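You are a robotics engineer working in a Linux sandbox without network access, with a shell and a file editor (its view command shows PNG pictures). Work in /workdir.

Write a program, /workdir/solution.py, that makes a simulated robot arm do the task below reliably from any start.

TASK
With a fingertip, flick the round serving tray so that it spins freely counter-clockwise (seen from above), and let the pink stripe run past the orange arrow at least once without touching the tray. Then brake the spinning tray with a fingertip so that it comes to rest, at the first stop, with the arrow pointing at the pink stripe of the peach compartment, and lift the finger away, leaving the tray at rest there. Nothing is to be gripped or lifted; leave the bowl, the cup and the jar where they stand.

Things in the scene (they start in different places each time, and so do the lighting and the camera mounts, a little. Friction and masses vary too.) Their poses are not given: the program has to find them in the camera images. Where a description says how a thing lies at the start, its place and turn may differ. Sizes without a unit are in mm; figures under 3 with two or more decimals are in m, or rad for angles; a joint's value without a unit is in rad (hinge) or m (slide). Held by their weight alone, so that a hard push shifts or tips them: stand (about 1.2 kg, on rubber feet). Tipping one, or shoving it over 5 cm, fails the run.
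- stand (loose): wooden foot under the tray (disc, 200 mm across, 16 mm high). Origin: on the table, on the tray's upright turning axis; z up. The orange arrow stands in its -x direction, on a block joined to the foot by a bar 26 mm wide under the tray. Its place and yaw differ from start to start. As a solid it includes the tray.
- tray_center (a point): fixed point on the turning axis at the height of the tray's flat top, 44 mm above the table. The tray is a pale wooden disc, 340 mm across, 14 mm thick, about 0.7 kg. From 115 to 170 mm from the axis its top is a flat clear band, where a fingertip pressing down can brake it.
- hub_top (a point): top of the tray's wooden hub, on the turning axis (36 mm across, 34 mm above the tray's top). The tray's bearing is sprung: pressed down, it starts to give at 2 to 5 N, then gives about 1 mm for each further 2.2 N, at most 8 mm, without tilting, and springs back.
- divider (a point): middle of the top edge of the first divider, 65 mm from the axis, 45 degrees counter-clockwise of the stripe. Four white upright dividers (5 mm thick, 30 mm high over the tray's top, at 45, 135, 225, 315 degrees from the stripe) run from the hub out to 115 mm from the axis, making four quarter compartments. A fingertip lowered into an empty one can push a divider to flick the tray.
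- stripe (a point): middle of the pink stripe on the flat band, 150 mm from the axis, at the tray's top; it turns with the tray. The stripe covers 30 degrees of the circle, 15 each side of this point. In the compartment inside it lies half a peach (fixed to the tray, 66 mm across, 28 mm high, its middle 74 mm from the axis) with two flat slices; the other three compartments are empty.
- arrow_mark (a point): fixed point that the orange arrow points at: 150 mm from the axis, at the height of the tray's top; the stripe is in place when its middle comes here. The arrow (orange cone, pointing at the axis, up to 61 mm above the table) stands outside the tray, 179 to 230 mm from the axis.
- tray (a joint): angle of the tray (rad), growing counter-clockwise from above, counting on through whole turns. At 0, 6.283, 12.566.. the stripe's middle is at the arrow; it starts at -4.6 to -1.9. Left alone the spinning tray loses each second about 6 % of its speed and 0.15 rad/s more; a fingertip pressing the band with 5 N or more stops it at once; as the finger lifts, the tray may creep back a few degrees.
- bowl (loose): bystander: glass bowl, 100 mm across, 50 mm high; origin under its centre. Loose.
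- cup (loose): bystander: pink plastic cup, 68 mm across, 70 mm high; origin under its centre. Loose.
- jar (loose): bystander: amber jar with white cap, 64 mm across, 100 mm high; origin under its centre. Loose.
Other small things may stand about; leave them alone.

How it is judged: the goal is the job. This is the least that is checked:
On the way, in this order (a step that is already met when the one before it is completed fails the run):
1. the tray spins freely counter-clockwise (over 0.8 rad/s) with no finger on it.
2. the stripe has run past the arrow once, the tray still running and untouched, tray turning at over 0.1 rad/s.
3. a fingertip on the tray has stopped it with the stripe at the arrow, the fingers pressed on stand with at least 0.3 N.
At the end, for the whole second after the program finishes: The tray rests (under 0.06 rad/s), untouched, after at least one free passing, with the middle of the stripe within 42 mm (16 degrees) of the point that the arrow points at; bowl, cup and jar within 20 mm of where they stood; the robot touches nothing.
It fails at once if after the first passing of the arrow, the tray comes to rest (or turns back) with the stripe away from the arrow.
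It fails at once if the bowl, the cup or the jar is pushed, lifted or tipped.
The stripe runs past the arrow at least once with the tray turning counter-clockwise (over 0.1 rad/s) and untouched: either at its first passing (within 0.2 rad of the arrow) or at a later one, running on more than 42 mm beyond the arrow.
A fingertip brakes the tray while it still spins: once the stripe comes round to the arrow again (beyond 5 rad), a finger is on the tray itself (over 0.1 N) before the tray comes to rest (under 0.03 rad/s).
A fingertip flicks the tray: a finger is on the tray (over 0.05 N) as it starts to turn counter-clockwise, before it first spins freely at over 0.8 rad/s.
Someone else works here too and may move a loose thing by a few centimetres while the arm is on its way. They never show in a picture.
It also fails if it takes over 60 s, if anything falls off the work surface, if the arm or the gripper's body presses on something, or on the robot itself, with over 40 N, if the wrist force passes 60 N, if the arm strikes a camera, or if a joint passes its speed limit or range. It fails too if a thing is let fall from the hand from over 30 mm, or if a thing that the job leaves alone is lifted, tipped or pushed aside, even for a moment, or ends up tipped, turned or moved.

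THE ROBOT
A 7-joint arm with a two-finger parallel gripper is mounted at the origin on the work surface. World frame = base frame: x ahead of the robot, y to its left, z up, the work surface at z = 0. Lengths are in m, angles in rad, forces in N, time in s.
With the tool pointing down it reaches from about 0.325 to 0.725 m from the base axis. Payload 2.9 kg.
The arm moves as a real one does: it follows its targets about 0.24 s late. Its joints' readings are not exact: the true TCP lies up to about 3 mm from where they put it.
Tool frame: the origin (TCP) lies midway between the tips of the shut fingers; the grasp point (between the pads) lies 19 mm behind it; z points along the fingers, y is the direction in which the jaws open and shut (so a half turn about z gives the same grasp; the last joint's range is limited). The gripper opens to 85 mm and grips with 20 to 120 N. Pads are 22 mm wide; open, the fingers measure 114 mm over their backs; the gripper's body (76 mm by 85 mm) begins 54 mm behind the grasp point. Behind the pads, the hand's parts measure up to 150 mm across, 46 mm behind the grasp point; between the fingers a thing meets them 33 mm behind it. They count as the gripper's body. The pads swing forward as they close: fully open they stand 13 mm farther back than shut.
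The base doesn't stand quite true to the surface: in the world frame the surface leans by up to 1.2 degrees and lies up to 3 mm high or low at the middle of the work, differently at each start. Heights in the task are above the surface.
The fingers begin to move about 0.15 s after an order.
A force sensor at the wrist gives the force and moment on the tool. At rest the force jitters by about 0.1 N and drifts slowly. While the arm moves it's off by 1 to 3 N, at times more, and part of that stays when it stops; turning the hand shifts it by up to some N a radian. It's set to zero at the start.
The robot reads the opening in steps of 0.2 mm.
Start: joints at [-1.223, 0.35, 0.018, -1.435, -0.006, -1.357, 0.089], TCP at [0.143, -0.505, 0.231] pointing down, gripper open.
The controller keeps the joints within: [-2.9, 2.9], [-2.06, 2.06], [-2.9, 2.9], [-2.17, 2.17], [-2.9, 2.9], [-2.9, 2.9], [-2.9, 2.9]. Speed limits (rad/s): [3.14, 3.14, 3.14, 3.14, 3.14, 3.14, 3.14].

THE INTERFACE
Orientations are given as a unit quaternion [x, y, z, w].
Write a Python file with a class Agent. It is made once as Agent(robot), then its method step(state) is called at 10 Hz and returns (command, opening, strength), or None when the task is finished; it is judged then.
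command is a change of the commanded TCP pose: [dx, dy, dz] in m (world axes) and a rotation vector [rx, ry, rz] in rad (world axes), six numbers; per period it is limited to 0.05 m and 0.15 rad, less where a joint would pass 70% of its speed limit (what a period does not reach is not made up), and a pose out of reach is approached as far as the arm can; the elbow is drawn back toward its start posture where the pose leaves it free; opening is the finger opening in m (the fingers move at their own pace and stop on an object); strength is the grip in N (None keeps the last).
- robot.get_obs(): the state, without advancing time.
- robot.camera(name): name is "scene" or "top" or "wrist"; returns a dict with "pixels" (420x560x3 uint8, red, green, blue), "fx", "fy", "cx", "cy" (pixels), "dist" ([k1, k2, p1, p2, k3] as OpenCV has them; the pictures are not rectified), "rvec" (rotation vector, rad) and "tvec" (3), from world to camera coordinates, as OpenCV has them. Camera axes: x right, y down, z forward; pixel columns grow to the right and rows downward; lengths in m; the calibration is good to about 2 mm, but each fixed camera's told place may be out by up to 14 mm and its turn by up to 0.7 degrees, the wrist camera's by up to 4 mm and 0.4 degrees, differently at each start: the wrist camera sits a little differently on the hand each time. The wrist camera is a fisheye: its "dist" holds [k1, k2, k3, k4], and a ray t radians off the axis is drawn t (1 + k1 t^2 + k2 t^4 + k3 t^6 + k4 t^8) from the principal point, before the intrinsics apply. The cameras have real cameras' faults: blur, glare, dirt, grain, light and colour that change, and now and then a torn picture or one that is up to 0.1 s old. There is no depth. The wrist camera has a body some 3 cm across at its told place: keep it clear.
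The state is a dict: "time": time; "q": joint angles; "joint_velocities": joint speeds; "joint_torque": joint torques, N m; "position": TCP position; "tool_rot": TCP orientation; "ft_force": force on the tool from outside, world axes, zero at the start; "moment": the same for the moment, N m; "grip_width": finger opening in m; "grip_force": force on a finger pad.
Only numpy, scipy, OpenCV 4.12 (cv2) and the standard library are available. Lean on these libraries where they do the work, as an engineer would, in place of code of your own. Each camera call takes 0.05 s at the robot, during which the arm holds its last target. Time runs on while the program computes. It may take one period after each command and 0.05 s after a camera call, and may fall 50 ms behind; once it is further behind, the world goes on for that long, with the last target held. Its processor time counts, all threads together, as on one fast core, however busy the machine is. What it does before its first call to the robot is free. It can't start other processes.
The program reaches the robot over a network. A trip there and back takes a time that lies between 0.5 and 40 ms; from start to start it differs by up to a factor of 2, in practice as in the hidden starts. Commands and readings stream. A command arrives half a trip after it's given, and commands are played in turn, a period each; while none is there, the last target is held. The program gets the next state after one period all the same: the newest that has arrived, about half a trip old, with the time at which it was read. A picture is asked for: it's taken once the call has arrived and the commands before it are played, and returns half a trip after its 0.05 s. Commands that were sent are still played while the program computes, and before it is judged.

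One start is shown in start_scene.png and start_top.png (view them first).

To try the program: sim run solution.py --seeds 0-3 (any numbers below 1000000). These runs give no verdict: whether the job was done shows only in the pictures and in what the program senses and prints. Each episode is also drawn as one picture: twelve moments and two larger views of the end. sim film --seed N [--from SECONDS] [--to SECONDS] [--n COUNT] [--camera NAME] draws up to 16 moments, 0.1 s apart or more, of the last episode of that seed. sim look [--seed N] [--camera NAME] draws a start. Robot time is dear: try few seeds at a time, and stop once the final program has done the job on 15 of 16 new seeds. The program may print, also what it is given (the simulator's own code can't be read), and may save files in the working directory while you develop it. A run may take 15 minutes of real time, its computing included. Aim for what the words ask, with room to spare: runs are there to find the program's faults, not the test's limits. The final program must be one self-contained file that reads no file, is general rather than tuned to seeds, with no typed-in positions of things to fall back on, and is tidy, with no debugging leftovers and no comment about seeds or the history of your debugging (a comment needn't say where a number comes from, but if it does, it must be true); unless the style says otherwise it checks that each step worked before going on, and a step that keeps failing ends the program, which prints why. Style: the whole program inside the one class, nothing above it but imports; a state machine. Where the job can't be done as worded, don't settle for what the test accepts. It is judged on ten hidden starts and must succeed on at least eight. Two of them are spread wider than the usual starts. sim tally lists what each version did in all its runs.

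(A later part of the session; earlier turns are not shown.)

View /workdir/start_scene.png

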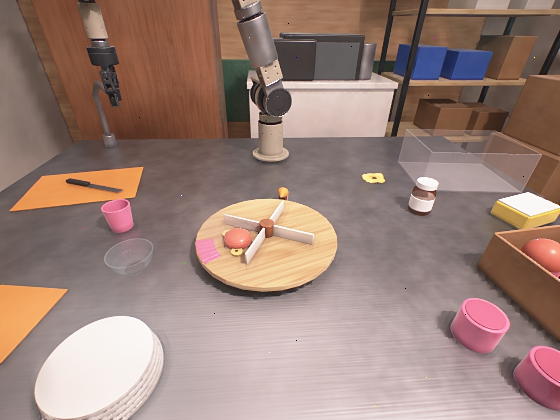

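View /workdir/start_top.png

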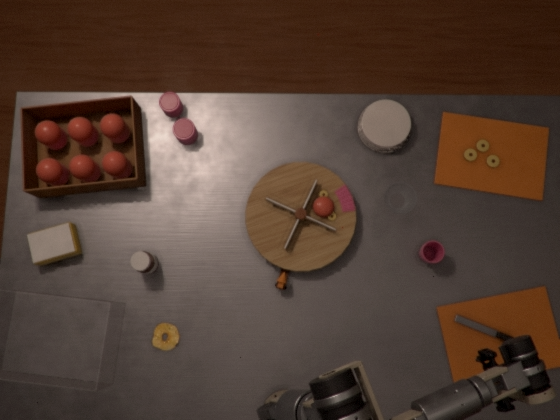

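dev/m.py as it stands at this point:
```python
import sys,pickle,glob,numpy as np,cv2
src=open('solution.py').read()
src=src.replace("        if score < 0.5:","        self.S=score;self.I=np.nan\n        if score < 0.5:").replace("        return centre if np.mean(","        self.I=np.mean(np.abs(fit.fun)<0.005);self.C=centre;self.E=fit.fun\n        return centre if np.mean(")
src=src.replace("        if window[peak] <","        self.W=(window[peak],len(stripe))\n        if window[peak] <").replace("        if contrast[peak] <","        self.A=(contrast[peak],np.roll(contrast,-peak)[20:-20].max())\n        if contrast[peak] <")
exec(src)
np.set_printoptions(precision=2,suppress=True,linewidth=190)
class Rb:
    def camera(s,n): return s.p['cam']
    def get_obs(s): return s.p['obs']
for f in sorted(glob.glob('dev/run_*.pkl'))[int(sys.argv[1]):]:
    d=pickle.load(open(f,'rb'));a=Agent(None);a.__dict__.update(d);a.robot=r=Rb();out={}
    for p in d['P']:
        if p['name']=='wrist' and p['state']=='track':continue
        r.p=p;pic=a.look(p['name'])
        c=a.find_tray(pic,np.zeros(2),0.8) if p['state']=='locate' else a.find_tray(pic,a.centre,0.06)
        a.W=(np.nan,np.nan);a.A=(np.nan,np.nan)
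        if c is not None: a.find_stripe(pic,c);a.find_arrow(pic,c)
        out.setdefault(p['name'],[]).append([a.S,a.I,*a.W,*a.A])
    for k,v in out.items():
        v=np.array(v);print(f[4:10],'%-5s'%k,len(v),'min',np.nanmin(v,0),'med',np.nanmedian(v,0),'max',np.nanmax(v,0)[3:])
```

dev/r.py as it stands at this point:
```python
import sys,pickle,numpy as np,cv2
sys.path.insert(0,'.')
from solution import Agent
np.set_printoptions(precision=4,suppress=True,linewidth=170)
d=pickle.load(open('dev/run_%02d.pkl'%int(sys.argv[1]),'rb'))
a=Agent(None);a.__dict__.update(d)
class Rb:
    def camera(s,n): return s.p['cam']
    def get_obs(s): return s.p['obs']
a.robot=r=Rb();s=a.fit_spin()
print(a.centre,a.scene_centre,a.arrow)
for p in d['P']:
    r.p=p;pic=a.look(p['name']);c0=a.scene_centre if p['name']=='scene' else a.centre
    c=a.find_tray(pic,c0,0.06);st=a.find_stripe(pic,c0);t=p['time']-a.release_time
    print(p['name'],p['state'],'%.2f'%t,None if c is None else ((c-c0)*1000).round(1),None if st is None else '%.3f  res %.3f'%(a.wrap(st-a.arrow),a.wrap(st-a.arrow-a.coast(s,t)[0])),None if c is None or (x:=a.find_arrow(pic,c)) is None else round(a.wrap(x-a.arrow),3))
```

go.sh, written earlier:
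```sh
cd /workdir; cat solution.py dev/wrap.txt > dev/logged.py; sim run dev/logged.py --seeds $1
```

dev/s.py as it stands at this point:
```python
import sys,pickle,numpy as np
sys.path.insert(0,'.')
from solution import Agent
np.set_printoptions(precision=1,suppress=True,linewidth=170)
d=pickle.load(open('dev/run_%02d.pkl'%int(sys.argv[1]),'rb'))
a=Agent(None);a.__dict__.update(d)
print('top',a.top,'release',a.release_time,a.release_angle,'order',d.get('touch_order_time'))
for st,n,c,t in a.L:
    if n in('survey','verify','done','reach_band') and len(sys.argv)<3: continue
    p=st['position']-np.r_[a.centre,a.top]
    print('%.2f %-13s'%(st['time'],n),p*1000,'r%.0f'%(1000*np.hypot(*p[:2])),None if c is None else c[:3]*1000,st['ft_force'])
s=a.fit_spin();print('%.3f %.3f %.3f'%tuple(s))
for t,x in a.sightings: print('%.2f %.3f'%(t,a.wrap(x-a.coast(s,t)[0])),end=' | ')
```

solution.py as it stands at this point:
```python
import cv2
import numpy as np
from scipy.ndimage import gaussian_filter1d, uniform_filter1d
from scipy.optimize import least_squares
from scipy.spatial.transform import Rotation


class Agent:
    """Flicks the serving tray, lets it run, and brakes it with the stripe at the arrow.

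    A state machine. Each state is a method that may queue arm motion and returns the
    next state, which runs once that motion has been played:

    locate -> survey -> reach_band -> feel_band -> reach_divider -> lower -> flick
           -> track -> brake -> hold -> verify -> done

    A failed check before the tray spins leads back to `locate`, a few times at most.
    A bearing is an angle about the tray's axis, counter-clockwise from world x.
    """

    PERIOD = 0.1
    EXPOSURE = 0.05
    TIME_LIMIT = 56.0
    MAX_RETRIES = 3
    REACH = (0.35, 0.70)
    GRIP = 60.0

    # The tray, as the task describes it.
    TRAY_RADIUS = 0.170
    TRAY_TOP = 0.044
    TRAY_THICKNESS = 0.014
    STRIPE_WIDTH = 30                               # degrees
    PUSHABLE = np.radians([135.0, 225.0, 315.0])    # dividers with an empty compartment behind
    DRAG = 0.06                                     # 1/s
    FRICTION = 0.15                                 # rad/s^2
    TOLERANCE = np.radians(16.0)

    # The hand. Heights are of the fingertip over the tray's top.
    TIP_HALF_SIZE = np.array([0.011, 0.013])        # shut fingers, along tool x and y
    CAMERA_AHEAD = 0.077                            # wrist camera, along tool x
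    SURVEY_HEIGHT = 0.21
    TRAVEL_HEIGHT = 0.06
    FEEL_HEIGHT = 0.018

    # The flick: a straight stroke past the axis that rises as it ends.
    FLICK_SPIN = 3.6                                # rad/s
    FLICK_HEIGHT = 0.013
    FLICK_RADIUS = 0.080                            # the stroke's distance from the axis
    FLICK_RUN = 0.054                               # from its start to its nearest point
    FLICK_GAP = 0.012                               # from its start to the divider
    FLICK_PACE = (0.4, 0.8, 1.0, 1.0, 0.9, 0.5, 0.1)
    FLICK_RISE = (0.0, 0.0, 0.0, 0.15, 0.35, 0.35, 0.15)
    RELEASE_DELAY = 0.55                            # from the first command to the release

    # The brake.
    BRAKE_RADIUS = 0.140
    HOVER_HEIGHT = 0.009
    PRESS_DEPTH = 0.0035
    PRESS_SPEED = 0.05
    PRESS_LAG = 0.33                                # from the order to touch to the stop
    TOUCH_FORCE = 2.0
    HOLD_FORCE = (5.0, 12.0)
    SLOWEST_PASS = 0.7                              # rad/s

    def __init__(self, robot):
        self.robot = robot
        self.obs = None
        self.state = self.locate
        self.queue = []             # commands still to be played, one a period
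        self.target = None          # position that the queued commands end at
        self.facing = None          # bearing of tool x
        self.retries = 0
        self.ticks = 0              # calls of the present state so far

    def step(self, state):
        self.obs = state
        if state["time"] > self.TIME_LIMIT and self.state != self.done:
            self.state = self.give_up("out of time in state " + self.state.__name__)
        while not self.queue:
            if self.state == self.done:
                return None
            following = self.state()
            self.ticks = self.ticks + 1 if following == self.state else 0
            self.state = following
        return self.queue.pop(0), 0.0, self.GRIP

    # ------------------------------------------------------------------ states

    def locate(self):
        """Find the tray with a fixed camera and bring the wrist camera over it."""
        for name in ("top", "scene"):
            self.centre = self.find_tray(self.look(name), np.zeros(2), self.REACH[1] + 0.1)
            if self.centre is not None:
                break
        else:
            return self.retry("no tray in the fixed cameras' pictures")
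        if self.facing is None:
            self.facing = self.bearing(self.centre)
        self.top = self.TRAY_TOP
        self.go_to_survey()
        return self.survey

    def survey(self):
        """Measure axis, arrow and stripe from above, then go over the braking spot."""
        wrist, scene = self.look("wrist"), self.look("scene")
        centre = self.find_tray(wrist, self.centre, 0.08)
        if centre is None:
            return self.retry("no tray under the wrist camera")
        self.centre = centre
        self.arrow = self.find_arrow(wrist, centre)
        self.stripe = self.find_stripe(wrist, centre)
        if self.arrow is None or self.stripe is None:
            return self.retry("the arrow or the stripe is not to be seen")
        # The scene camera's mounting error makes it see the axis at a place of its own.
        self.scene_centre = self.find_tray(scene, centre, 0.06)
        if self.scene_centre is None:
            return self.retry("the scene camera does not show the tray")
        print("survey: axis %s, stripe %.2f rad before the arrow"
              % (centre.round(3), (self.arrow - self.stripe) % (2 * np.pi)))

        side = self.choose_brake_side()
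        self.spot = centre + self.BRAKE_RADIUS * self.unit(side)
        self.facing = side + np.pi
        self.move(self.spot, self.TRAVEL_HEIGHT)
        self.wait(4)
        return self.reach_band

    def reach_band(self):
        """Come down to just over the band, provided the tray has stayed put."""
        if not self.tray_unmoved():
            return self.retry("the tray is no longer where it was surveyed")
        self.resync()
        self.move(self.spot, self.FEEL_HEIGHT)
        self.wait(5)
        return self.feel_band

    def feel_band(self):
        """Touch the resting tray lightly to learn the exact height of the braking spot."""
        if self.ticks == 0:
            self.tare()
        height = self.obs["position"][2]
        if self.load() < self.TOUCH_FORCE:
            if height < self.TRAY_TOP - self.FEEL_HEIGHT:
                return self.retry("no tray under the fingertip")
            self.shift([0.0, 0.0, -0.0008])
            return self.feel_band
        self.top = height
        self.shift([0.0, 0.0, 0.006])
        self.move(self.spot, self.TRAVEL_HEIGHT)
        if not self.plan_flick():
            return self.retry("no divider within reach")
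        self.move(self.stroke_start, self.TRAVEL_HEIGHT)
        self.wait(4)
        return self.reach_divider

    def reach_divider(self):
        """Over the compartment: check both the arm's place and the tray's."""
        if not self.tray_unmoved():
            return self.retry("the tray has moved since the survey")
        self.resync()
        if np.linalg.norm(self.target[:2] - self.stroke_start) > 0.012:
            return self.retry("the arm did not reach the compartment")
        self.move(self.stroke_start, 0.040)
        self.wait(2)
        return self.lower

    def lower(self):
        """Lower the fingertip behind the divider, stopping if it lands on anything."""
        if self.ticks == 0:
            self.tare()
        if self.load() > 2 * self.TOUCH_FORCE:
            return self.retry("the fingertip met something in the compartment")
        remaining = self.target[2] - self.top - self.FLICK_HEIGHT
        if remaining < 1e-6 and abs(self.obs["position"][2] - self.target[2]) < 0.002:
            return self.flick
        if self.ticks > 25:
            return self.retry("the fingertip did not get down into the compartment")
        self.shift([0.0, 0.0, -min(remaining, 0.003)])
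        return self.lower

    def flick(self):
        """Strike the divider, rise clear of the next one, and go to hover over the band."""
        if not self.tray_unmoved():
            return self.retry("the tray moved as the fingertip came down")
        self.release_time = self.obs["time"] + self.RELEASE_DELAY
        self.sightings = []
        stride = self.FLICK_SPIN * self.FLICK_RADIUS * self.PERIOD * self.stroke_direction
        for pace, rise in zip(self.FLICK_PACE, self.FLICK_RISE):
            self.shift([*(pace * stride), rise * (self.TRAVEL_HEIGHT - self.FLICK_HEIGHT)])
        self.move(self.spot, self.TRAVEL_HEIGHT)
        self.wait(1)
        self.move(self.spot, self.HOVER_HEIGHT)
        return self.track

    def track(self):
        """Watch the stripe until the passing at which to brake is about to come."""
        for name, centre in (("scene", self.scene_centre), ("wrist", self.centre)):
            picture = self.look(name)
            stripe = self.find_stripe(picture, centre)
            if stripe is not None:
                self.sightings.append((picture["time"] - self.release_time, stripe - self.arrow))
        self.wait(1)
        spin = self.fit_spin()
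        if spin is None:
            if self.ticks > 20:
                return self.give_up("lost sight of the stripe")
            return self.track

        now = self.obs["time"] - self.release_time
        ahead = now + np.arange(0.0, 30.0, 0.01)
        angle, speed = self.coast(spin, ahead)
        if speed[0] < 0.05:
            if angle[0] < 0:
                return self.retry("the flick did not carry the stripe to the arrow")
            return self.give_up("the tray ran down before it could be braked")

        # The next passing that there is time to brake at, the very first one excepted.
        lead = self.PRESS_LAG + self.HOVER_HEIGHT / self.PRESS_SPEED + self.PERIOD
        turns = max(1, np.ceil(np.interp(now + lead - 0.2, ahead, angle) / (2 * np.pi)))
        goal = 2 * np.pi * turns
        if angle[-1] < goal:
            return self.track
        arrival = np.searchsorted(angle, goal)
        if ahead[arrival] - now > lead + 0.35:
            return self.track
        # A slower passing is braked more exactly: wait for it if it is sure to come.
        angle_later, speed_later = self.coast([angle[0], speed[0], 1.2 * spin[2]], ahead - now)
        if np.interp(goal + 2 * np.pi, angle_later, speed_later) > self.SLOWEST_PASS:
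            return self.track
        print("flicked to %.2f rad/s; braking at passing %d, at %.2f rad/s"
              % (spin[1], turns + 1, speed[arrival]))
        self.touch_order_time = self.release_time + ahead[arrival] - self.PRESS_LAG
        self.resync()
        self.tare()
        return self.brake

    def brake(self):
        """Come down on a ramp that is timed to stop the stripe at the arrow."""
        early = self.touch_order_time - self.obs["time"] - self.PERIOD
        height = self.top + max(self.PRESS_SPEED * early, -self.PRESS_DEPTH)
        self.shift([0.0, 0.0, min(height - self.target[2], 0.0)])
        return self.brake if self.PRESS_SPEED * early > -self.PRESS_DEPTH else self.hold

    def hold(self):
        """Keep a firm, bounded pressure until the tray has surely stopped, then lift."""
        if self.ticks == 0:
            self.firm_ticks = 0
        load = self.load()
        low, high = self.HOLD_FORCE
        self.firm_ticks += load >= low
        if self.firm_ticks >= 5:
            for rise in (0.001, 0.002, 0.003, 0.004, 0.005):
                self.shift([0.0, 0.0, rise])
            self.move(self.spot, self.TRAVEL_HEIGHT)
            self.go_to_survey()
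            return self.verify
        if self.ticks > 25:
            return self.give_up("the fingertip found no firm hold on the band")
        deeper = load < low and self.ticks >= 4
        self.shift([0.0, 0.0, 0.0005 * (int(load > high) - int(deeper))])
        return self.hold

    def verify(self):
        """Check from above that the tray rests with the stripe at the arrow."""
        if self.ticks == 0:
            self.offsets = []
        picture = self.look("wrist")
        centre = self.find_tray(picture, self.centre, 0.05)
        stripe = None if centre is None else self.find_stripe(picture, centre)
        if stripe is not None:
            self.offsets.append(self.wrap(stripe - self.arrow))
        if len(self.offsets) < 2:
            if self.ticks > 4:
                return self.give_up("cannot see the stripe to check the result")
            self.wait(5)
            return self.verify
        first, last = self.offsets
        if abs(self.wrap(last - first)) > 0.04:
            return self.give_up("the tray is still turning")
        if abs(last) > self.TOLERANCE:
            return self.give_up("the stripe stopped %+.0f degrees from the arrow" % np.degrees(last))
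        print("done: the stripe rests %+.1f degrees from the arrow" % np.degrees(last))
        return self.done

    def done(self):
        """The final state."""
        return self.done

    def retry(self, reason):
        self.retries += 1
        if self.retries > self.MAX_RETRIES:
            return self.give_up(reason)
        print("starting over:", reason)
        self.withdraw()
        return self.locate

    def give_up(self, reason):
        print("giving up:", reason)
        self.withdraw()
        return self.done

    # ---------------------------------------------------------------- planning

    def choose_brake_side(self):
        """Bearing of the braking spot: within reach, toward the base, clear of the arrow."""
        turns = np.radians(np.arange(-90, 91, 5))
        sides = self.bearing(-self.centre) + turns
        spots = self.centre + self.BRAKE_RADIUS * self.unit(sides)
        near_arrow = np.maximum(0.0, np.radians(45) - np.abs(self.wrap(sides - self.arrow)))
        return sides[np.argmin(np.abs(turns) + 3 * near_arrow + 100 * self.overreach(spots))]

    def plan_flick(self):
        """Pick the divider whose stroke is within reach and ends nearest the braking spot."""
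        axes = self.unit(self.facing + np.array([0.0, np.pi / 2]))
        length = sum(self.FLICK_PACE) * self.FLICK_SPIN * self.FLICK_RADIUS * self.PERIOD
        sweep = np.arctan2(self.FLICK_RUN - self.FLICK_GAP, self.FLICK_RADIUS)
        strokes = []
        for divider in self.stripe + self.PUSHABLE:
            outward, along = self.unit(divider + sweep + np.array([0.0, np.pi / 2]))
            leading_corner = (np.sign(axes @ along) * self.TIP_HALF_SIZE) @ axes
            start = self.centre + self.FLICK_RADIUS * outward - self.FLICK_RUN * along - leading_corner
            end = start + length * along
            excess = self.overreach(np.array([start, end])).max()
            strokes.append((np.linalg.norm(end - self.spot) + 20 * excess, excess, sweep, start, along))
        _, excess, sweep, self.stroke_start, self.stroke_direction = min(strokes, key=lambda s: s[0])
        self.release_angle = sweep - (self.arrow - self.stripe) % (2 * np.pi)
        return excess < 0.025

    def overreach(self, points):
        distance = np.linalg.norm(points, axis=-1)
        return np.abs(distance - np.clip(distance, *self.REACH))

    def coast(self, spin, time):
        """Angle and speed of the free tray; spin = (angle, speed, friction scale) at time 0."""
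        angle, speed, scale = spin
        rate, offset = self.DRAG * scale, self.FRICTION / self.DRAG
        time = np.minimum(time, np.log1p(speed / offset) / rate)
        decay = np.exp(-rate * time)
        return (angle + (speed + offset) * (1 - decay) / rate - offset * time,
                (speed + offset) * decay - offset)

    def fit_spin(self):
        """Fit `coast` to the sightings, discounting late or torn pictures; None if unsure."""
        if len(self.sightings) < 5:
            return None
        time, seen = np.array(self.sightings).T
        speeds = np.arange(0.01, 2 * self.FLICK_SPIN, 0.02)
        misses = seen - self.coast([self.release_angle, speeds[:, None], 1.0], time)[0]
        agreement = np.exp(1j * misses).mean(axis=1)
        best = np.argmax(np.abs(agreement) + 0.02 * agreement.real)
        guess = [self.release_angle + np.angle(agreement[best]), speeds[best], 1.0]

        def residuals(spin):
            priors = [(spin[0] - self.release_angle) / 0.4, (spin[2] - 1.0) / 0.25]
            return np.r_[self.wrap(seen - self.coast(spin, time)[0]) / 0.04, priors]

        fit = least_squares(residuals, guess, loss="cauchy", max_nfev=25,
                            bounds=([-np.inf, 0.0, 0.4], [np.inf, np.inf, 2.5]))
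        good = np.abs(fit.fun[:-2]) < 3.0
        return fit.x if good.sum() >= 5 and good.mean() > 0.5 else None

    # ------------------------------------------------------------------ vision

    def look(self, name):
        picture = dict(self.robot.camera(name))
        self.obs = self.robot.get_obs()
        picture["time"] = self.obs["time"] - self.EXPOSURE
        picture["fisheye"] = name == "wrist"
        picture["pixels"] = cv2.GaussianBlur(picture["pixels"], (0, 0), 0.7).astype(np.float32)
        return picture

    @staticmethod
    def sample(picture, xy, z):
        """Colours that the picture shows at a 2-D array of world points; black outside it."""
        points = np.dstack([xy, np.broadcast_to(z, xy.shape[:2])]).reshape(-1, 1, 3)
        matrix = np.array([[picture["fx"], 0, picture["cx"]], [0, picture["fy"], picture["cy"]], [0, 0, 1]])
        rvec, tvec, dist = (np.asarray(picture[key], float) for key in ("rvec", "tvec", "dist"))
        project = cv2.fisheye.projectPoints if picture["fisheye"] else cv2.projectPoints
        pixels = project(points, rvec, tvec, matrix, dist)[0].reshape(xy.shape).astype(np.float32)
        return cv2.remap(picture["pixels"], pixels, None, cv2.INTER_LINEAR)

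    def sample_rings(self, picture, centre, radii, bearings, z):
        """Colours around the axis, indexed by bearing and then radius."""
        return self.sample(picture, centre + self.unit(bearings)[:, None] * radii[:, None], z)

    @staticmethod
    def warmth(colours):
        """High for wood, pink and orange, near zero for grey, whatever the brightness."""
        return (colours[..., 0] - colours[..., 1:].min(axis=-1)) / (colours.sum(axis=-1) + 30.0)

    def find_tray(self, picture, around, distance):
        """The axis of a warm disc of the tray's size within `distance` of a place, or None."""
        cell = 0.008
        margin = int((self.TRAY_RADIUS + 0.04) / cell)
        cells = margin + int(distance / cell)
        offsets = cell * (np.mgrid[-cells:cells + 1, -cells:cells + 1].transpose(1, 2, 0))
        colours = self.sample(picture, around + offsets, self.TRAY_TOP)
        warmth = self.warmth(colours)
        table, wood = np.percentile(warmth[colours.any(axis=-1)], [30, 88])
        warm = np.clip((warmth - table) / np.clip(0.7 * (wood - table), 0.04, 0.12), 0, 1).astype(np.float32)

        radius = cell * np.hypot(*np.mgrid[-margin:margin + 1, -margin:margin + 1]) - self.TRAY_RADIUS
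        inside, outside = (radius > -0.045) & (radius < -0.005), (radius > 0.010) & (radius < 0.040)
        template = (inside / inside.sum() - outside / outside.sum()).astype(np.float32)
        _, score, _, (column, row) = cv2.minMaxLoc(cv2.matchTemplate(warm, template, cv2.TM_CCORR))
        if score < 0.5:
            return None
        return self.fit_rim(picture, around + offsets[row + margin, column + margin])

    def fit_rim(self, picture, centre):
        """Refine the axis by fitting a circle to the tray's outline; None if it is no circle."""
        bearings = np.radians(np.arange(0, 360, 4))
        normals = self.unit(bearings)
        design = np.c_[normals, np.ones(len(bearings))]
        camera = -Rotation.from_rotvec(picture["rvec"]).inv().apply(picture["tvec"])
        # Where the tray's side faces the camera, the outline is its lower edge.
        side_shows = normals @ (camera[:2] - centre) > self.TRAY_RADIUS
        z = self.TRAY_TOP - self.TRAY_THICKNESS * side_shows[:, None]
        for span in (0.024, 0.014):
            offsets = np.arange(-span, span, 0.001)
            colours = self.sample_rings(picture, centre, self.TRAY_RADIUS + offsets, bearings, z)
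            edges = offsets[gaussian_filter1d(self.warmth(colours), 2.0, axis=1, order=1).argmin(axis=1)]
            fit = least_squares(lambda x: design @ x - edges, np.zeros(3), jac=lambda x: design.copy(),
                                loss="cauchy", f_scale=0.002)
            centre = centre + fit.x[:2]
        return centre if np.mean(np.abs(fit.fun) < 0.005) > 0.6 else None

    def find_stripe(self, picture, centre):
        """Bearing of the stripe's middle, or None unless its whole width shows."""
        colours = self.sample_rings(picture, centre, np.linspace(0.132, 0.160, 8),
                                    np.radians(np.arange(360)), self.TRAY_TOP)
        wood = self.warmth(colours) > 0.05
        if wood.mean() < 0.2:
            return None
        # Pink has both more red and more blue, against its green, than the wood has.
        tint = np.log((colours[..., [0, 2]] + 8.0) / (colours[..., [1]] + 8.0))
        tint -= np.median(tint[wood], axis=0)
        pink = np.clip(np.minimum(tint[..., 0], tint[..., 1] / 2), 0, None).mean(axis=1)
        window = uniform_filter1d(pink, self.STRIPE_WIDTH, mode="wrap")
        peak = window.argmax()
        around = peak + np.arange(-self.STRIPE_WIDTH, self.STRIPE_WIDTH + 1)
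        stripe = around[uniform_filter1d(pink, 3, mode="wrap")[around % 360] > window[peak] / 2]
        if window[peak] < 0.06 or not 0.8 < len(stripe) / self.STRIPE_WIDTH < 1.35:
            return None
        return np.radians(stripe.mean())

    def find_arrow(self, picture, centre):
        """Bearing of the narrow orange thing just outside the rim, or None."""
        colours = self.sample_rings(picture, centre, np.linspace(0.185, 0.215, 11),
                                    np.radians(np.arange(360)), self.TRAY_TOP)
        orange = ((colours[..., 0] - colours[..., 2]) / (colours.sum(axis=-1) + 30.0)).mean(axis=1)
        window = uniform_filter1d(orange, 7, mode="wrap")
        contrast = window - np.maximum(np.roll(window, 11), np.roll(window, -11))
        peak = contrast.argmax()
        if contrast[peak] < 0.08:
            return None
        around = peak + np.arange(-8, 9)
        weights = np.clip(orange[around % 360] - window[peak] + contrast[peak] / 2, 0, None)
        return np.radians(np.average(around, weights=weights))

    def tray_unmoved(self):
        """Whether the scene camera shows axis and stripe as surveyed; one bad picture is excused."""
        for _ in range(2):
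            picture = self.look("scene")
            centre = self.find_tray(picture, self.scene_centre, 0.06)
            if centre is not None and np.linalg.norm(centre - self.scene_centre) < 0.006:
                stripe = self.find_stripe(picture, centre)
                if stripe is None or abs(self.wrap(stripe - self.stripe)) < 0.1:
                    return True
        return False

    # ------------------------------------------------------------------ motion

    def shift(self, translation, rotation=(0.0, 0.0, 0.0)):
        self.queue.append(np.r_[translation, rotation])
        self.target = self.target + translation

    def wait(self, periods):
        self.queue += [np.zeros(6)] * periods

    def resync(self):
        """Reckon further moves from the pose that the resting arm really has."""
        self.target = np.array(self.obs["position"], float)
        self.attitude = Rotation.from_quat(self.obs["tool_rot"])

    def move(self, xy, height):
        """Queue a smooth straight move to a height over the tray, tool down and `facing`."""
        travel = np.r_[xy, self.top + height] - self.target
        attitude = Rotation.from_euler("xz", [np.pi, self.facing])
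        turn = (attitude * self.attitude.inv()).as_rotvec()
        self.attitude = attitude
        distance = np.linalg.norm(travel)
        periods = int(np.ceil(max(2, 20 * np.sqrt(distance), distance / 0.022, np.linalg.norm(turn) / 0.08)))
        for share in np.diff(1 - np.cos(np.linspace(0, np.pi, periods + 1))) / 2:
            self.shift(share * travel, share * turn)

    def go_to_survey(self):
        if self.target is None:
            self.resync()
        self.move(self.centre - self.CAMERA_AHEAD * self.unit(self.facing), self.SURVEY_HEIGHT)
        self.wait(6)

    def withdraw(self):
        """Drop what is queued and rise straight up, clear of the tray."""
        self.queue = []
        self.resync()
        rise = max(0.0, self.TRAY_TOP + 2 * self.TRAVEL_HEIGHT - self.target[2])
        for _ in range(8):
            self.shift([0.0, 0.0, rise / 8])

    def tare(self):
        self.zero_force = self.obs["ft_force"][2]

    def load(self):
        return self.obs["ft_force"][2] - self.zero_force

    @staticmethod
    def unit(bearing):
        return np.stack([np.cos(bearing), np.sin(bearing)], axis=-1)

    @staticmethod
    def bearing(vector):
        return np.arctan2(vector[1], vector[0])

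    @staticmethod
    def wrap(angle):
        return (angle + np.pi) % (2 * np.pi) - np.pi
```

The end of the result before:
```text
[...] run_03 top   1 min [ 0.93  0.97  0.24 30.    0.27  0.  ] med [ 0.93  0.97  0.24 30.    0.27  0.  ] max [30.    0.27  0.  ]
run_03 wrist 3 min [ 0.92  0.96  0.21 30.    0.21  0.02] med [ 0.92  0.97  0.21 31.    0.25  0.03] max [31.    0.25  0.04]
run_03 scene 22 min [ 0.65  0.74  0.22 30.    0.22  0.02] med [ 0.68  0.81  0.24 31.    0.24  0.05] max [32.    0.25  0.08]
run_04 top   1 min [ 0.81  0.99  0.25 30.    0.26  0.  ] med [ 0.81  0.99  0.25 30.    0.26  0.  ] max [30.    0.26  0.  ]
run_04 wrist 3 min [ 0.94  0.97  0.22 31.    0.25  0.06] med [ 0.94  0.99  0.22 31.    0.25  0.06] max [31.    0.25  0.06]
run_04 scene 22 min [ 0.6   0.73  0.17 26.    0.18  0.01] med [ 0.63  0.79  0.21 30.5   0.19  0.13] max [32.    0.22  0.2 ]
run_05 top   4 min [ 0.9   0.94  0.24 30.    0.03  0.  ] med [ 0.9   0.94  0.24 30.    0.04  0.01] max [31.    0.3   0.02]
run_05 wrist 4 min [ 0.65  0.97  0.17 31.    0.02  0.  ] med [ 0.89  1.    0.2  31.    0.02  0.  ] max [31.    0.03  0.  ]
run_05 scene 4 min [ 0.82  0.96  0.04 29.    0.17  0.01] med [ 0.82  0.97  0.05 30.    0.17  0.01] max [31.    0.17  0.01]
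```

```bash
cd /workdir; cat > dev/w.py <<'E'
import sys,pickle,glob,numpy as np,cv2
sys.path.insert(0,'.')
from solution import Agent
class Rb:
    def camera(s,n): return s.p['cam']
    def get_obs(s): return s.p['obs']
rows=[]
for f in sorted(glob.glob('dev/run_*.pkl')):
    d=pickle.load(open(f,'rb'));a=Agent(None);a.__dict__.update(d);a.robot=r=Rb()
    r.p=[p for p in d['P'] if p['name']=='scene'][-1];pic=a.look('scene')
    off=0.002*np.mgrid[-130:130,-130:130].transpose(1,2,0)
    c=a.sample(pic,a.centre+off,0.044);w=a.warmth(c);y=(c[...,1]-c[...,2])/(c.sum(-1)+30)
    g=lambda x:np.dstack([np.clip(x,0,255)]*3)
    rows.append(np.vstack([c[...,::-1],g(w*700+30),g(y*1500+50),g((c[...,0]-c[...,2])*2+50)]))
cv2.imwrite('m.png',np.hstack(rows).astype(np.uint8))
E
python3 dev/w.py
```

View /workdir/m.png

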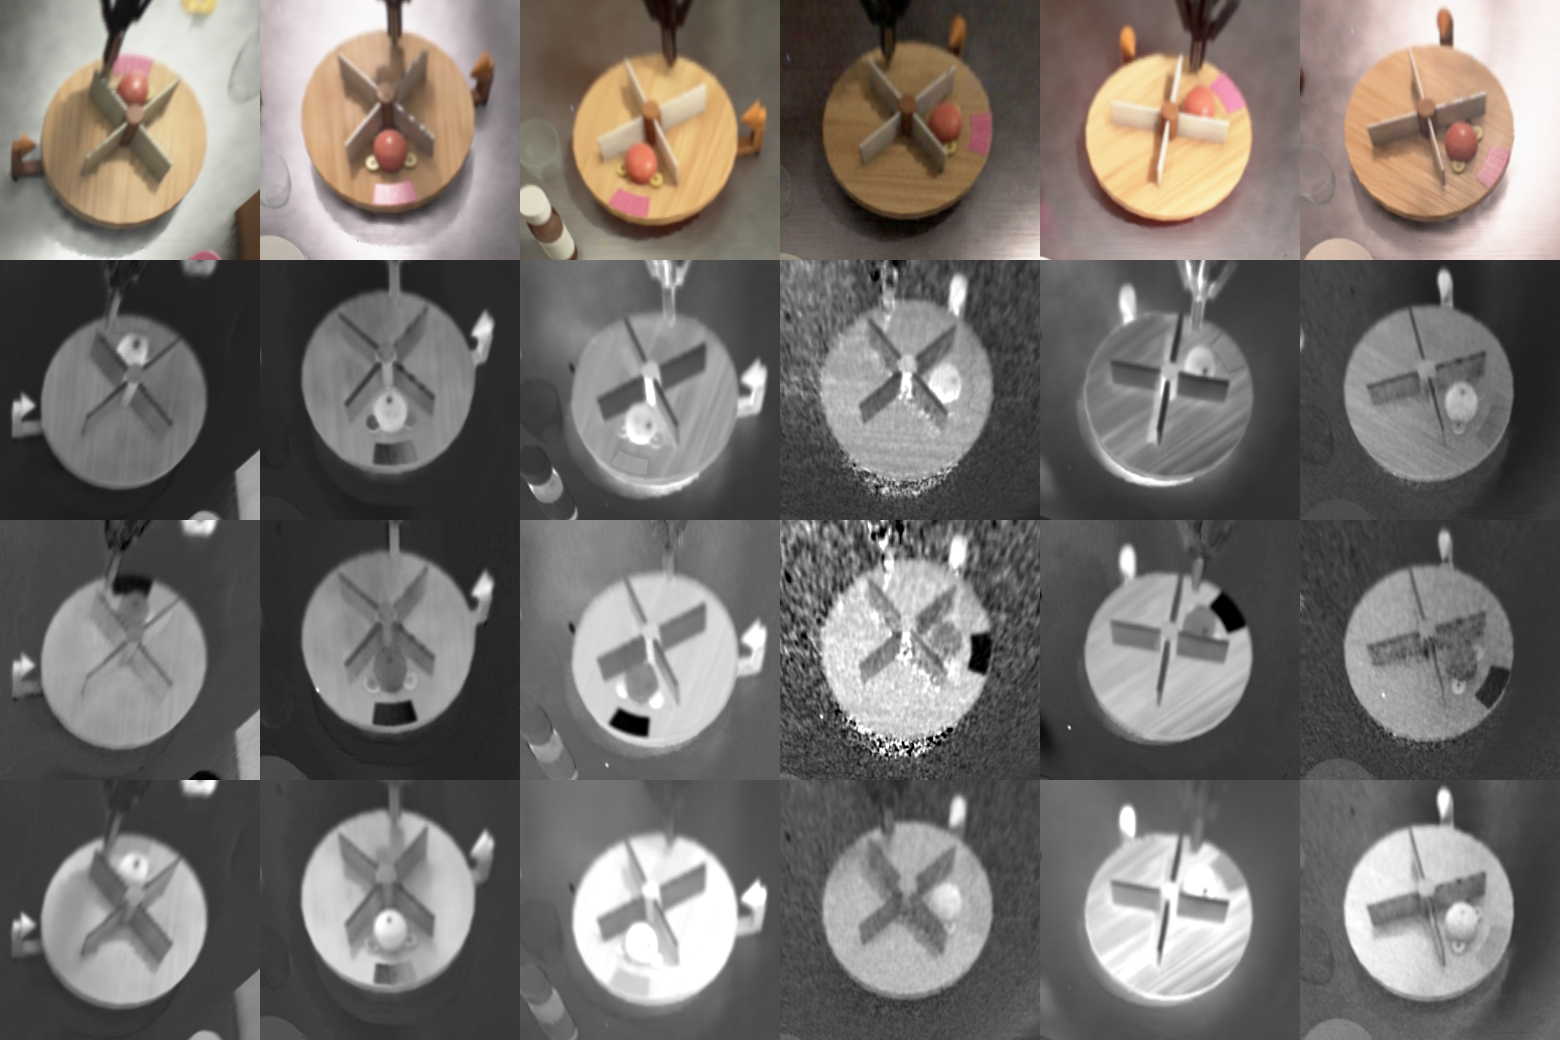

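```bash
cd /workdir; python3 - <<'E'
s=open('solution.py').read()
def rep(a,b):
    global s
    assert s.count(a)==1,a
    s=s.replace(a,b)
def between(a,b,new):
    global s
    i=s.index(a);j=s.index(b,i);s=s[:i]+new+s[j:]

rep('''    locate -> survey -> reach_band -> feel_band -> reach_divider -> lower -> flick
           -> track -> brake -> hold -> verify -> done
''','''    locate -> survey -> reach_band -> feel_band -> aim -> reach_divider -> lower
           -> flick -> track -> brake -> hold -> verify -> done
''')
rep("MAX_RETRIES = 3","MAX_RETRIES = 4")
rep("FLICK_HEIGHT = 0.013","FLICK_HEIGHT = 0.015")
rep("FLICK_SPIN = 3.6                                # rad/s","FLICK_SPIN = 3.7                                # rad/s; the lagging arm gives a little less")
rep("BRAKE_RADIUS = 0.140","BRAKE_RADIUS = 0.145")
rep("PRESS_LAG = 0.33","PRESS_LAG = 0.30")
rep("SLOWEST_PASS = 0.7 ","SLOWEST_PASS = 0.6 ")
rep('''        self.facing = None          # bearing of tool x
''','''        self.arrow = None           # bearing of the arrow
''')
between("    def locate(self):","    def reach_band(self):",'''    def locate(self):
        """Find the tray with a fixed camera and bring the wrist camera over it."""
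        for name in ("top", "scene"):
            picture = self.look(name)
            self.centre = self.find_tray(picture, np.zeros(2), self.REACH[1] + 0.1)
            if self.centre is not None:
                break
        else:
            return self.retry("no tray in the fixed cameras' pictures")
        if self.arrow is None:
            self.arrow = self.find_arrow(picture, self.centre)
        self.facing = self.choose_facing()
        self.top = self.TRAY_TOP
        self.resync()
        self.go_to_survey()
        return self.survey

    def survey(self):
        """Measure axis, arrow and stripe from above, then go over the braking spot."""
        # The scene camera's mounting error makes it see the axis at a place of its own.
        scene = self.look("scene")
        self.scene_centre = self.find_tray(scene, self.centre, 0.09)
        if self.scene_centre is None:
            return self.retry("the scene camera does not show the tray")
        view = self.view_from_above()
        if view is None:
            return self.retry("the wrist camera gives no steady view of tray and stripe")
        self.centre, self.stripe, arrow = view
        behind_fingers = self.facing + np.pi
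        self.arrow = behind_fingers if arrow is None else arrow
        if abs(self.wrap(self.arrow - behind_fingers)) < np.radians(25):
            return self.retry("the fingers hide the arrow")
        print("survey: axis at %s, stripe %.2f rad before the arrow"
              % (self.centre.round(3), (self.arrow - self.stripe) % (2 * np.pi)))

        self.spot = self.centre - self.BRAKE_RADIUS * self.unit(self.facing)
        self.resync()
        self.move(self.spot, self.TRAVEL_HEIGHT)
        self.wait(4)
        return self.reach_band

''')
between("        self.top = height\n","    def reach_divider(self):",'''        self.top = height
        self.ease_off(0.004)
        self.move(self.spot, self.TRAVEL_HEIGHT)
        self.wait(4)
        return self.aim

    def aim(self):
        """Read the stripe afresh, as the touch may have turned the tray, and go over a divider."""
        if self.ticks == 0:
            self.stripes = []
        stripe = self.find_stripe(self.look("scene"), self.scene_centre)
        if stripe is not None:
            self.stripes.append(stripe)
        if self.ticks < 2:
            return self.aim
        change = np.median(self.wrap(np.array(self.stripes) - self.scene_stripe))
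        self.move(self.stroke_start, self.TRAVEL_HEIGHT)
        self.wait(4)
        return self.reach_divider

''')
# the stripe is re-read with the wrist camera from the survey pose
between("        self.top = height\n","    def reach_divider(self):",'''        self.top = height
        self.ease_off(0.004)
        self.move(self.spot, self.TRAVEL_HEIGHT)
        self.go_to_survey()
        return self.aim

    def aim(self):
        """Read the stripe afresh, as the touch may have turned the tray, and go over a divider."""
        view = self.view_from_above()
        if view is None or np.linalg.norm(view[0] - self.centre) > 0.006:
            return self.retry("the tray is no longer where it was surveyed")
        self.stripe = view[1]
        if not self.plan_flick():
            return self.retry("no divider within reach")
        self.resync()
        self.move(self.stroke_start, self.TRAVEL_HEIGHT)
        self.wait(4)
        return self.reach_divider

''')
between('''        for name, centre in (("scene", self.scene_centre)''',"        now = self.obs",'''        scene, wrist = self.look("scene"), self.look("wrist")
        scene_centre = self.fit_rim(scene, self.scene_centre)
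        slip = np.zeros(2) if scene_centre is None else scene_centre - self.scene_centre
        for picture, centre in ((scene, self.scene_centre), (wrist, self.centre)):
            stripe = self.find_stripe(picture, centre + slip)
            if stripe is not None:
                self.sightings.append((picture["time"] - self.release_time, stripe - self.arrow))
        self.wait(1)
        fit = self.fit_spin()
        if fit is None:
            if self.ticks > 20:
                return self.give_up("lost sight of the stripe")
            return self.track

        spin, worst_friction = fit
''')
rep("[angle[0], speed[0], 1.2 * spin[2]]","[angle[0], speed[0], worst_friction]")
rep('''            for rise in (0.001, 0.002, 0.003, 0.004, 0.005):
                self.shift([0.0, 0.0, rise])
''','''            self.ease_off(self.top + 0.004 - self.target[2])
''')
between('''        if self.ticks == 0:
            self.offsets = []''',"    def done(self):",'''        view = self.view_from_above(pause=True)
        return self.done

''')
between("    def verify(self):","    def done(self):",'''    def verify(self):
        """Check from above that the tray rests with the stripe at the arrow."""
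        if self.ticks == 0:
            self.offsets = []
        view = self.view_from_above()
        if view is not None:
            self.offsets.append(self.wrap(view[1] - self.arrow))
        if len(self.offsets) < 2:
            if self.ticks > 3:
                return self.give_up("no steady view of the stripe to check the result by")
            self.wait(5)
            return self.verify
        first, last = self.offsets
        if abs(self.wrap(last - first)) > 0.04:
            return self.give_up("the tray is still turning")
        if abs(last) > self.TOLERANCE:
            return self.give_up("the stripe stopped %+.0f degrees from the arrow" % np.degrees(last))
        print("done: the stripe rests %+.1f degrees from the arrow" % np.degrees(last))
        return self.done

''')
between("    def choose_brake_side(self):","    def plan_flick(self):",'''    def choose_facing(self):
        """Bearing of tool x, which points from the braking spot at the axis.

        The spot is to be within reach, on the base's side of the tray, and clear of the arrow.
        """
        turns = np.radians(np.arange(-90, 91, 5))
        facings = self.bearing(self.centre) + turns
        cost = np.abs(turns) + 100 * self.overreach(self.centre - self.BRAKE_RADIUS * self.unit(facings))
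        if self.arrow is not None:
            cost += 3 * np.maximum(0.0, np.radians(45) - np.abs(self.wrap(facings + np.pi - self.arrow)))
        return facings[cost.argmin()]

''')
rep('''        """Fit `coast` to the sightings, discounting late or torn pictures; None if unsure."""
''','''        """Fit `coast` to the sightings, discounting late or torn pictures.

        Returns the spin at release and an upper bound on its friction scale, or None if unsure.
        """
''')
rep('''        return fit.x if good.sum() >= 5 and good.mean() > 0.5 else None
''','''        if good.sum() < 5 or good.mean() <= 0.5:
            return None
        doubt = np.sqrt(np.linalg.pinv(fit.jac.T @ fit.jac)[2, 2])
        return fit.x, fit.x[2] + 0.1 + 2 * doubt
''')
between('''        """High for wood, pink''',"    def find_tray(",'''        """High for wood, pink and orange, near zero for grey."""
        return colours[..., 0] - colours[..., 1:].min(axis=-1)

''')
rep('''np.clip((warmth - table) / np.clip(0.7 * (wood - table), 0.04, 0.12), 0, 1).astype(np.float32)''','''np.clip((warmth - table) / max(0.6 * (wood - table), 10.0), 0, 1).astype(np.float32)''')
between("        wood = self.warmth(colours) >","        window = uniform_filter1d(pink",'''        warmth = self.warmth(colours)
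        wood = warmth > 0.5 * np.percentile(warmth, 80)
        if wood.mean() < 0.2:
            return None
        # Against its green, pink has more blue than the wood has; grey has too, but less red.
        tint = np.log((colours[..., [0, 2]] + 8.0) / (colours[..., [1]] + 8.0))
        red, blue = (tint - np.median(tint[wood], axis=0)).transpose(2, 0, 1)
        lit = colours[..., 0] > 0.4 * np.median(colours[wood, 0])
        pink = (np.clip(blue + np.minimum(red, 0), 0, None) * lit).mean(axis=1)
''')
rep("window[peak] < 0.06","window[peak] < 0.12")
rep("if contrast[peak] < 0.08","if contrast[peak] < 0.06")
rep('''    def tray_unmoved(self):''','''    def view_from_above(self):
        """(axis, stripe, arrow or None) as two wrist pictures in a row agree on them, or None."""
        previous = None
        for _ in range(5):
            picture = self.look("wrist")
            centre = self.find_tray(picture, self.centre, 0.08)
            stripe = None if centre is None else self.find_stripe(picture, centre)
            if stripe is None:
                continue
            arrow = self.find_arrow(picture, centre)
            if previous and np.linalg.norm(centre - previous[0]) < 0.002 and self.alike(stripe, previous[1]):
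                return centre, stripe, arrow if self.alike(arrow, previous[2]) else None
            previous = centre, stripe, arrow
        return None

    def alike(self, first, second):
        return first is not None and second is not None and abs(self.wrap(first - second)) < 0.04

    def tray_unmoved(self):''')
rep("abs(self.wrap(stripe - self.stripe)) < 0.1:","abs(self.wrap(stripe - self.stripe)) < 0.15:")
between("        attitude = Rotation.from_euler(","        distance = np.linalg.norm(travel)",'''        yaw = self.bearing(self.attitude.apply([1.0, 0.0, 0.0]))
        levelling = (Rotation.from_euler("xz", [np.pi, yaw]) * self.attitude.inv()).as_rotvec()
        turn = levelling + [0.0, 0.0, self.facing - yaw]
        self.attitude = Rotation.from_euler("xz", [np.pi, self.facing])
''')
rep('''        if self.target is None:
            self.resync()
        self.move(self.centre -''','''        self.move(self.centre -''')
rep('''    def withdraw(self):''','''    def ease_off(self, rise):
        """Unload the tray slowly: a quick lift swerves a little and would set it turning."""
        for _ in range(int(np.ceil(rise / 0.0005))):
            self.shift([0.0, 0.0, 0.0005])

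    def withdraw(self):''')
open('solution.py','w').write(s)
E
python3 dev/m.py 0; sed -i 's/s=a.fit_spin()/s=a.fit_spin()[0]/' dev/r.py dev/s.py; python3 dev/r.py 4 | grep scene
```

```text
run_00 top   1 min [ 0.89  1.    0.48 30.    0.26  0.  ] med [ 0.89  1.    0.48 30.    0.26  0.  ] max [30.    0.26  0.  ]
run_00 wrist 3 min [ 0.87  1.    0.45 31.    0.24  0.08] med [ 0.88  1.    0.45 31.    0.24  0.08] max [31.    0.24  0.08]
run_00 scene 12 min [ 0.91  0.87  0.27 30.    0.11  0.  ] med [ 0.92  0.89  0.32 31.    0.11  0.04] max [32.    0.12  0.06]
run_01 top   1 min [ 0.94  1.    0.52 31.    0.29  0.  ] med [ 0.94  1.    0.52 31.    0.29  0.  ] max [31.    0.29  0.  ]
run_01 wrist 3 min [ 0.93  1.    0.44 30.    0.24  0.05] med [ 0.93  1.    0.45 30.    0.24  0.05] max [30.    0.24  0.06]
run_01 scene 9 min [ 0.81  0.77  0.22 30.    0.09  0.  ] med [ 0.89  0.89  0.31 31.    0.1   0.04] max [32.    0.15  0.1 ]
run_02 top   2 min [ 0.85  0.86  0.54 30.    0.32  0.01] med [ 0.91  0.93  0.54 30.    0.32  0.01] max [30.    0.32  0.02]
run_02 wrist 4 min [ 0.95  0.99  0.37 30.    0.1   0.05] med [ 0.95  1.    0.4  30.5   0.1   0.06] max [32.    0.1   0.06]
run_02 scene 12 min [ 0.68  0.88  0.43 29.    0.05  0.02] med [ 0.81  1.    0.46 30.    0.06  0.05] max [32.    0.1   0.06]
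run_03 top   1 min [ 0.95  1.    0.47 30.    0.27  0.  ] med [ 0.95  1.    0.47 30.    0.27  0.  ] max [30.    0.27  0.  ]
run_03 wrist 3 min [ 0.84  0.98  0.43 30.    0.21  0.02] med [ 0.86  0.98  0.43 31.    0.25  0.03] max [31.    0.25  0.04]
run_03 scene 22 min [ 0.88  0.86  0.43 30.    0.22  0.02] med [ 0.92  0.91  0.47 31.    0.24  0.04] max [32.    0.25  0.08]
run_04 top   1 min [ 0.78  1.    0.51 30.    0.25  0.  ] med [ 0.78  1.    0.51 30.    0.25  0.  ] max [30.    0.25  0.  ]
run_04 wrist 3 min [ 0.94  0.96  0.44 30.    0.25  0.06] med [ 0.94  1.    0.45 30.    0.25  0.06] max [31.    0.25  0.06]
run_04 scene 22 min [ 0.75  0.74  0.33 24.    0.17  0.01] med [ 0.79  0.92  0.42 30.    0.19  0.13] max [31.    0.22  0.21]
run_05 top   4 min [ 0.87  0.96  0.45 29.    0.04  0.01] med [ 0.88  0.96  0.46 30.    0.04  0.01] max [31.    0.3   0.02]
run_05 wrist 4 min [ 0.73  0.93  0.33 30.    0.02  0.  ] med [ 0.93  1.    0.39 30.    0.02  0.  ] max [30.    0.03  0.  ]
run_05 scene 4 min [ 0.9   0.9   0.24 32.    0.17  0.01] med [ 0.9   0.9   0.25 32.    0.18  0.01] max [32.    0.18  0.01]
scene survey -9.88 [-2.2  0.5] 1.907  res -2.850 0.027
scene reach_band -8.49 [-1.5  0.2] 1.907  res -0.778 0.025
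scene reach_divider -2.30 [-1.4 -0.1] 2.012  res 2.226 0.011
scene flick -0.60 [-1.5 -0. ] 2.012  res 1.803 0.011
scene track 1.20 [-3.  -2.4] -0.073  res 0.005 0.018
scene track 1.47 [-0.3 -2.1] 0.738  res -0.006 0.015
scene track 1.77 [-2.9 -2.2] 1.532  res -0.059 0.014
scene track 2.05 [-5.9 -0.6] 2.370  res -0.018 0.026
scene track 2.33 [-5.  -0.5] -3.075  res 0.046 0.026
scene track 2.62 [-6.3 -1.1] -2.299  res 0.052 0.025
scene track 2.90 [-6.5 -1.4] -1.592  res 0.054 0.025
scene track 3.19 [-5.8 -2.2] -0.941  res -0.018 0.02
scene track 3.47 [ 0.1 -2.6] -0.231  res 0.013 0.012
scene track 3.76 [-4.4 -1.5] 0.406  res -0.007 0.022
scene track 4.05 [-0.8 -2. ] 1.017  res -0.049 0.015
scene track 4.32 [-4.  -2.1] 1.602  res -0.060 0.015
scene track 4.62 [-5.8 -1.1] 2.213  res -0.058 0.024
scene track 4.90 [-5.5 -0.5] 2.832  res -0.009 0.026
scene track 5.18 [-4.9 -0.5] -2.866  res 0.026 0.026
scene track 5.47 [-6.6 -1.3] -2.316  res 0.031 0.024
scene track 5.75 [-6.3 -1.7] -1.819  res 0.033 0.022
scene track 6.04 [-6.1 -1. ] -1.348  res 0.000 0.026
```

```bash
cd /workdir; cat > dev/n.py <<'E'
import sys,pickle,glob,numpy as np,cv2
sys.path.insert(0,'.')
from solution import Agent
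np.set_printoptions(precision=1,suppress=True,linewidth=190)
class Rb:
    def camera(s,n): return s.p['cam']
    def get_obs(s): return s.p['obs']
for f in sorted(glob.glob('dev/run_*.pkl')):
    d=pickle.load(open(f,'rb'));a=Agent(None);a.__dict__.update(d);a.robot=r=Rb();o=[];n=0
    for p in d['P']:
        if p['name']!='scene' or p['state']!='track':continue
        r.p=p;c=a.find_tray(a.look('scene'),a.centre,0.06)
        if c is None:n+=1
        else:o.append(1000*(c-a.centre))
    if o:print(f,n,np.mean(o,0),np.std(o,0),np.ptp(o,0))
E
python3 dev/n.py; python3 - <<'E'
s=open('solution.py').read()
i=s.index('        bearings = np.radians(np.arange(0, 360, 4))');j=s.index('        for span in')
s=s[:i]+'''        bearings = np.radians(np.arange(0, 360, 3))
        camera = -Rotation.from_rotvec(picture["rvec"]).inv().apply(picture["tvec"])
        # Leave out the arc where a low camera sees the tray's side, which blurs the outline.
        bearings = bearings[self.unit(bearings) @ (camera[:2] - centre) < self.TRAY_RADIUS + 0.2 * camera[2]]
        design = np.c_[self.unit(bearings), np.ones(len(bearings))]
'''+s[j:]
s=s.replace("self.TRAY_RADIUS + offsets, bearings, z)","self.TRAY_RADIUS + offsets, bearings, self.TRAY_TOP)").replace("    TRAY_THICKNESS = 0.014\n","")
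open('solution.py','w').write(s)
E
echo; python3 dev/n.py;  python3 dev/m.py 0 | grep scene
```

```text
dev/run_00.pkl 0 [ 15.3 -12. ] [1.  0.4] [2.8 1.1]
dev/run_01.pkl 0 [-25.9  -5.2] [0.3 0.1] [0.8 0.3]
dev/run_02.pkl 0 [11.2  9.9] [0.2 0.4] [0.6 1.1]
dev/run_03.pkl 0 [-6.  -5.7] [0.3 0.2] [1.2 0.7]
dev/run_04.pkl 0 [ 7.7 -2.9] [2.4 0.7] [6.4 2.3]

dev/run_00.pkl 0 [ 15.7 -11.9] [0.2 0.2] [0.8 0.6]
dev/run_01.pkl 0 [-25.8  -5.2] [0.2 0.1] [0.5 0.3]
dev/run_02.pkl 0 [14.6 11. ] [0.4 0.2] [1.2 0.7]
dev/run_03.pkl 0 [-5.1 -5.5] [0.4 0.2] [1.8 0.5]
dev/run_04.pkl 0 [12.4 -3.4] [0.8 0.4] [2.9 1.1]
run_00 scene 12 min [ 0.91  0.96  0.27 30.    0.11  0.  ] med [ 0.92  0.97  0.32 31.    0.11  0.04] max [31.    0.12  0.06]
run_01 scene 9 min [ 0.81  0.83  0.22 30.    0.09  0.01] med [ 0.89  0.97  0.31 31.    0.1   0.04] max [32.    0.15  0.1 ]
run_02 scene 12 min [ 0.68  0.79  0.41 29.    0.06  0.01] med [ 0.81  0.99  0.46 30.    0.06  0.05] max [31.    0.1   0.06]
run_03 scene 22 min [ 0.88  0.91  0.43 29.    0.22  0.02] med [ 0.92  0.97  0.47 31.    0.24  0.05] max [32.    0.25  0.09]
run_04 scene 22 min [ 0.75  0.9   0.34 25.    0.18  0.01] med [ 0.79  0.96  0.4  31.    0.19  0.13] max [33.    0.22  0.2 ]
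run_05 scene 4 min [ 0.9   0.99  0.25 32.    0.17  0.01] med [ 0.9   0.99  0.25 32.5   0.17  0.01] max [33.    0.17  0.01]
```

```bash
cd /workdir; bash dev/go.sh 3; bash dev/go.sh 6-10; python3 dev/m.py 6
```

```text
seed 3: ran (28.72 s, 0.12 s of it while the program computed)
  peaks (forces smoothed over 0.04 s; joint_speed as a share of its limit): {'wrist_N': 6.44, 'joint_speed': 0.22}; upsets: ['stand was moved 25 mm at 2.4 s']
  printed:
    survey: axis at [ 0.566 -0.019], stripe 4.36 rad before the arrow
    flicked to 3.81 rad/s; braking at passing 3, at 2.03 rad/s
    done: the stripe rests +3.7 degrees from the arrow
    saved 6
seed 3 drawn, picture: /workdir/pics/film_8_3.png
1 run
seed 6: ran (28.05 s, 0.2 s of it while the program computed)
  peaks (forces smoothed over 0.04 s; joint_speed as a share of its limit): {'wrist_N': 6.0, 'joint_speed': 0.28}
  printed:
    survey: axis at [ 0.603 -0.113], stripe 1.94 rad before the arrow
    flicked to 3.25 rad/s; braking at passing 3, at 1.60 rad/s
    done: the stripe rests +6.0 degrees from the arrow
    saved 7
seed 7: ran (28.72 s, 0.12 s of it while the program computed)
  peaks (forces smoothed over 0.04 s; joint_speed as a share of its limit): {'wrist_N': 8.25, 'joint_speed': 0.45}
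  printed:
    survey: axis at [0.59 0.16], stripe 3.80 rad before the arrow
    flicked to 3.83 rad/s; braking at passing 3, at 1.62 rad/s
    done: the stripe rests +0.9 degrees from the arrow
    saved 8
seed 8: ran (33.7 s, 0.32 s of it while the program computed)
  peaks (forces smoothed over 0.04 s; joint_speed as a share of its limit): {'wrist_N': 6.94, 'joint_speed': 0.68}; upsets: ['stand was moved 16 mm at 4.8 s']
  printed:
    survey: axis at [0.551 0.047], stripe 2.25 rad before the arrow
    starting over: the tray is no longer where it was surveyed
    survey: axis at [0.56 0.06], stripe 2.25 rad before the arrow
    flicked to 4.02 rad/s; braking at passing 4, at 1.75 rad/s
    done: the stripe rests +0.4 degrees from the arrow
    saved 10
seed 9: ran (31.94 s, 0.12 s of it while the program computed)
  peaks (forces smoothed over 0.04 s; joint_speed as a share of its limit): {'wrist_N': 8.5, 'joint_speed': 0.32}; upsets: ['stand was moved 22 mm at 4.9 s']
  printed:
    survey: axis at [ 0.648 -0.035], stripe 2.67 rad before the arrow
    starting over: the tray is no longer where it was surveyed
    survey: axis at [ 0.629 -0.046], stripe 2.66 rad before the arrow
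    flicked to 3.82 rad/s; braking at passing 3, at 1.97 rad/s
    done: the stripe rests +0.3 degrees from the arrow
    saved 9
seed 10: ran (25.17 s)
  peaks (forces smoothed over 0.04 s; joint_speed as a share of its limit): {'wrist_N': 6.74, 'joint_speed': 0.42}
  printed:
    survey: axis at [0.578 0.079], stripe 3.22 rad before the arrow
    flicked to 3.01 rad/s; braking at passing 2, at 1.84 rad/s
    done: the stripe rests -7.6 degrees from the arrow
    saved 11
seed 6 drawn, picture: /workdir/pics/film_13_6.png
seed 7 drawn, picture: /workdir/pics/film_13_7.png
seed 8 drawn, picture: /workdir/pics/film_13_8.png
seed 9 drawn, picture: /workdir/pics/film_13_9.png
seed 10 drawn, picture: /workdir/pics/film_13_10.png
5 run
run_06 top   1 min [ 0.78  1.    0.51 30.    0.26  0.  ] med [ 0.78  1.    0.51 30.    0.26  0.  ] max [30.    0.26  0.  ]
run_06 scene 17 min [ 0.76  0.9   0.33 24.    0.17  0.01] med [ 0.79  0.97  0.4  31.    0.19  0.13] max [33.    0.22  0.18]
run_06 wrist 8 min [ 0.93  0.95  0.44 30.    0.25  0.03] med [ 0.94  1.    0.45 30.    0.25  0.06] max [31.    0.25  0.06]
run_07 top   1 min [ 0.95  1.    0.5  31.    0.3   0.01] med [ 0.95  1.    0.5  31.    0.3   0.01] max [31.    0.3   0.01]
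run_07 scene 16 min [ 0.87  0.94  0.24 30.    0.16  0.  ] med [ 0.89  0.95  0.27 32.    0.16  0.01] max [33.    0.17  0.01]
run_07 wrist 8 min [ 0.94  0.97  0.35 30.    0.08  0.05] med [ 0.94  1.    0.36 31.    0.09  0.06] max [31.    0.09  0.07]
run_08 top   1 min [ 0.79  1.    0.5  31.    0.28  0.08] med [ 0.79  1.    0.5  31.    0.28  0.08] max [31.    0.28  0.08]
run_08 scene 18 min [ 0.88  0.94  0.43 29.    0.08  0.06] med [ 0.89  0.97  0.46 31.    0.24  0.08] max [33.    0.24  0.08]
run_08 wrist 8 min [ 0.8   0.97  0.41 30.    0.21  0.08] med [ 0.87  1.    0.45 30.5   0.24  0.08] max [31.    0.24  0.09]
run_09 top   2 min [ 0.76  0.89  0.45 31.    0.25  0.01] med [ 0.85  0.95  0.45 31.    0.26  0.01] max [31.    0.26  0.02]
run_09 scene 17 min [ 0.9   0.94  0.44 30.    0.22  0.01] med [ 0.92  0.96  0.45 31.    0.23  0.07] max [32.    0.24  0.1 ]
run_09 wrist 10 min [ 0.95  0.97  0.35 30.    0.22  0.04] med [ 0.96  1.    0.36 30.5   0.22  0.04] max [31.    0.23  0.05]
run_10 top   2 min [ 0.83  0.93  0.51 29.    0.31  0.  ] med [ 0.9   0.96  0.51 29.5   0.32  0.02] max [30.    0.32  0.03]
run_10 scene 27 min [ 0.76  0.84  0.34 24.    0.23  0.01] med [ 0.91  0.97  0.42 30.    0.23  0.07] max [32.    0.25  0.1 ]
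run_10 wrist 10 min [ 0.95  1.    0.39 30.    0.18  0.05] med [ 0.95  1.    0.42 31.    0.18  0.06] max [31.    0.19  0.06]
run_11 top   1 min [ 0.96  1.    0.51 31.    0.3   0.  ] med [ 0.96  1.    0.51 31.    0.3   0.  ] max [31.   0.3  0. ]
run_11 scene 10 min [ 0.9   0.9   0.33 30.    0.03  0.01] med [ 0.92  0.98  0.4  30.    0.24  0.06] max [32.    0.25  0.11]
run_11 wrist 8 min [ 0.94  0.97  0.38 31.    0.18  0.07] med [ 0.95  1.    0.43 31.    0.18  0.08] max [31.    0.19  0.08]
```

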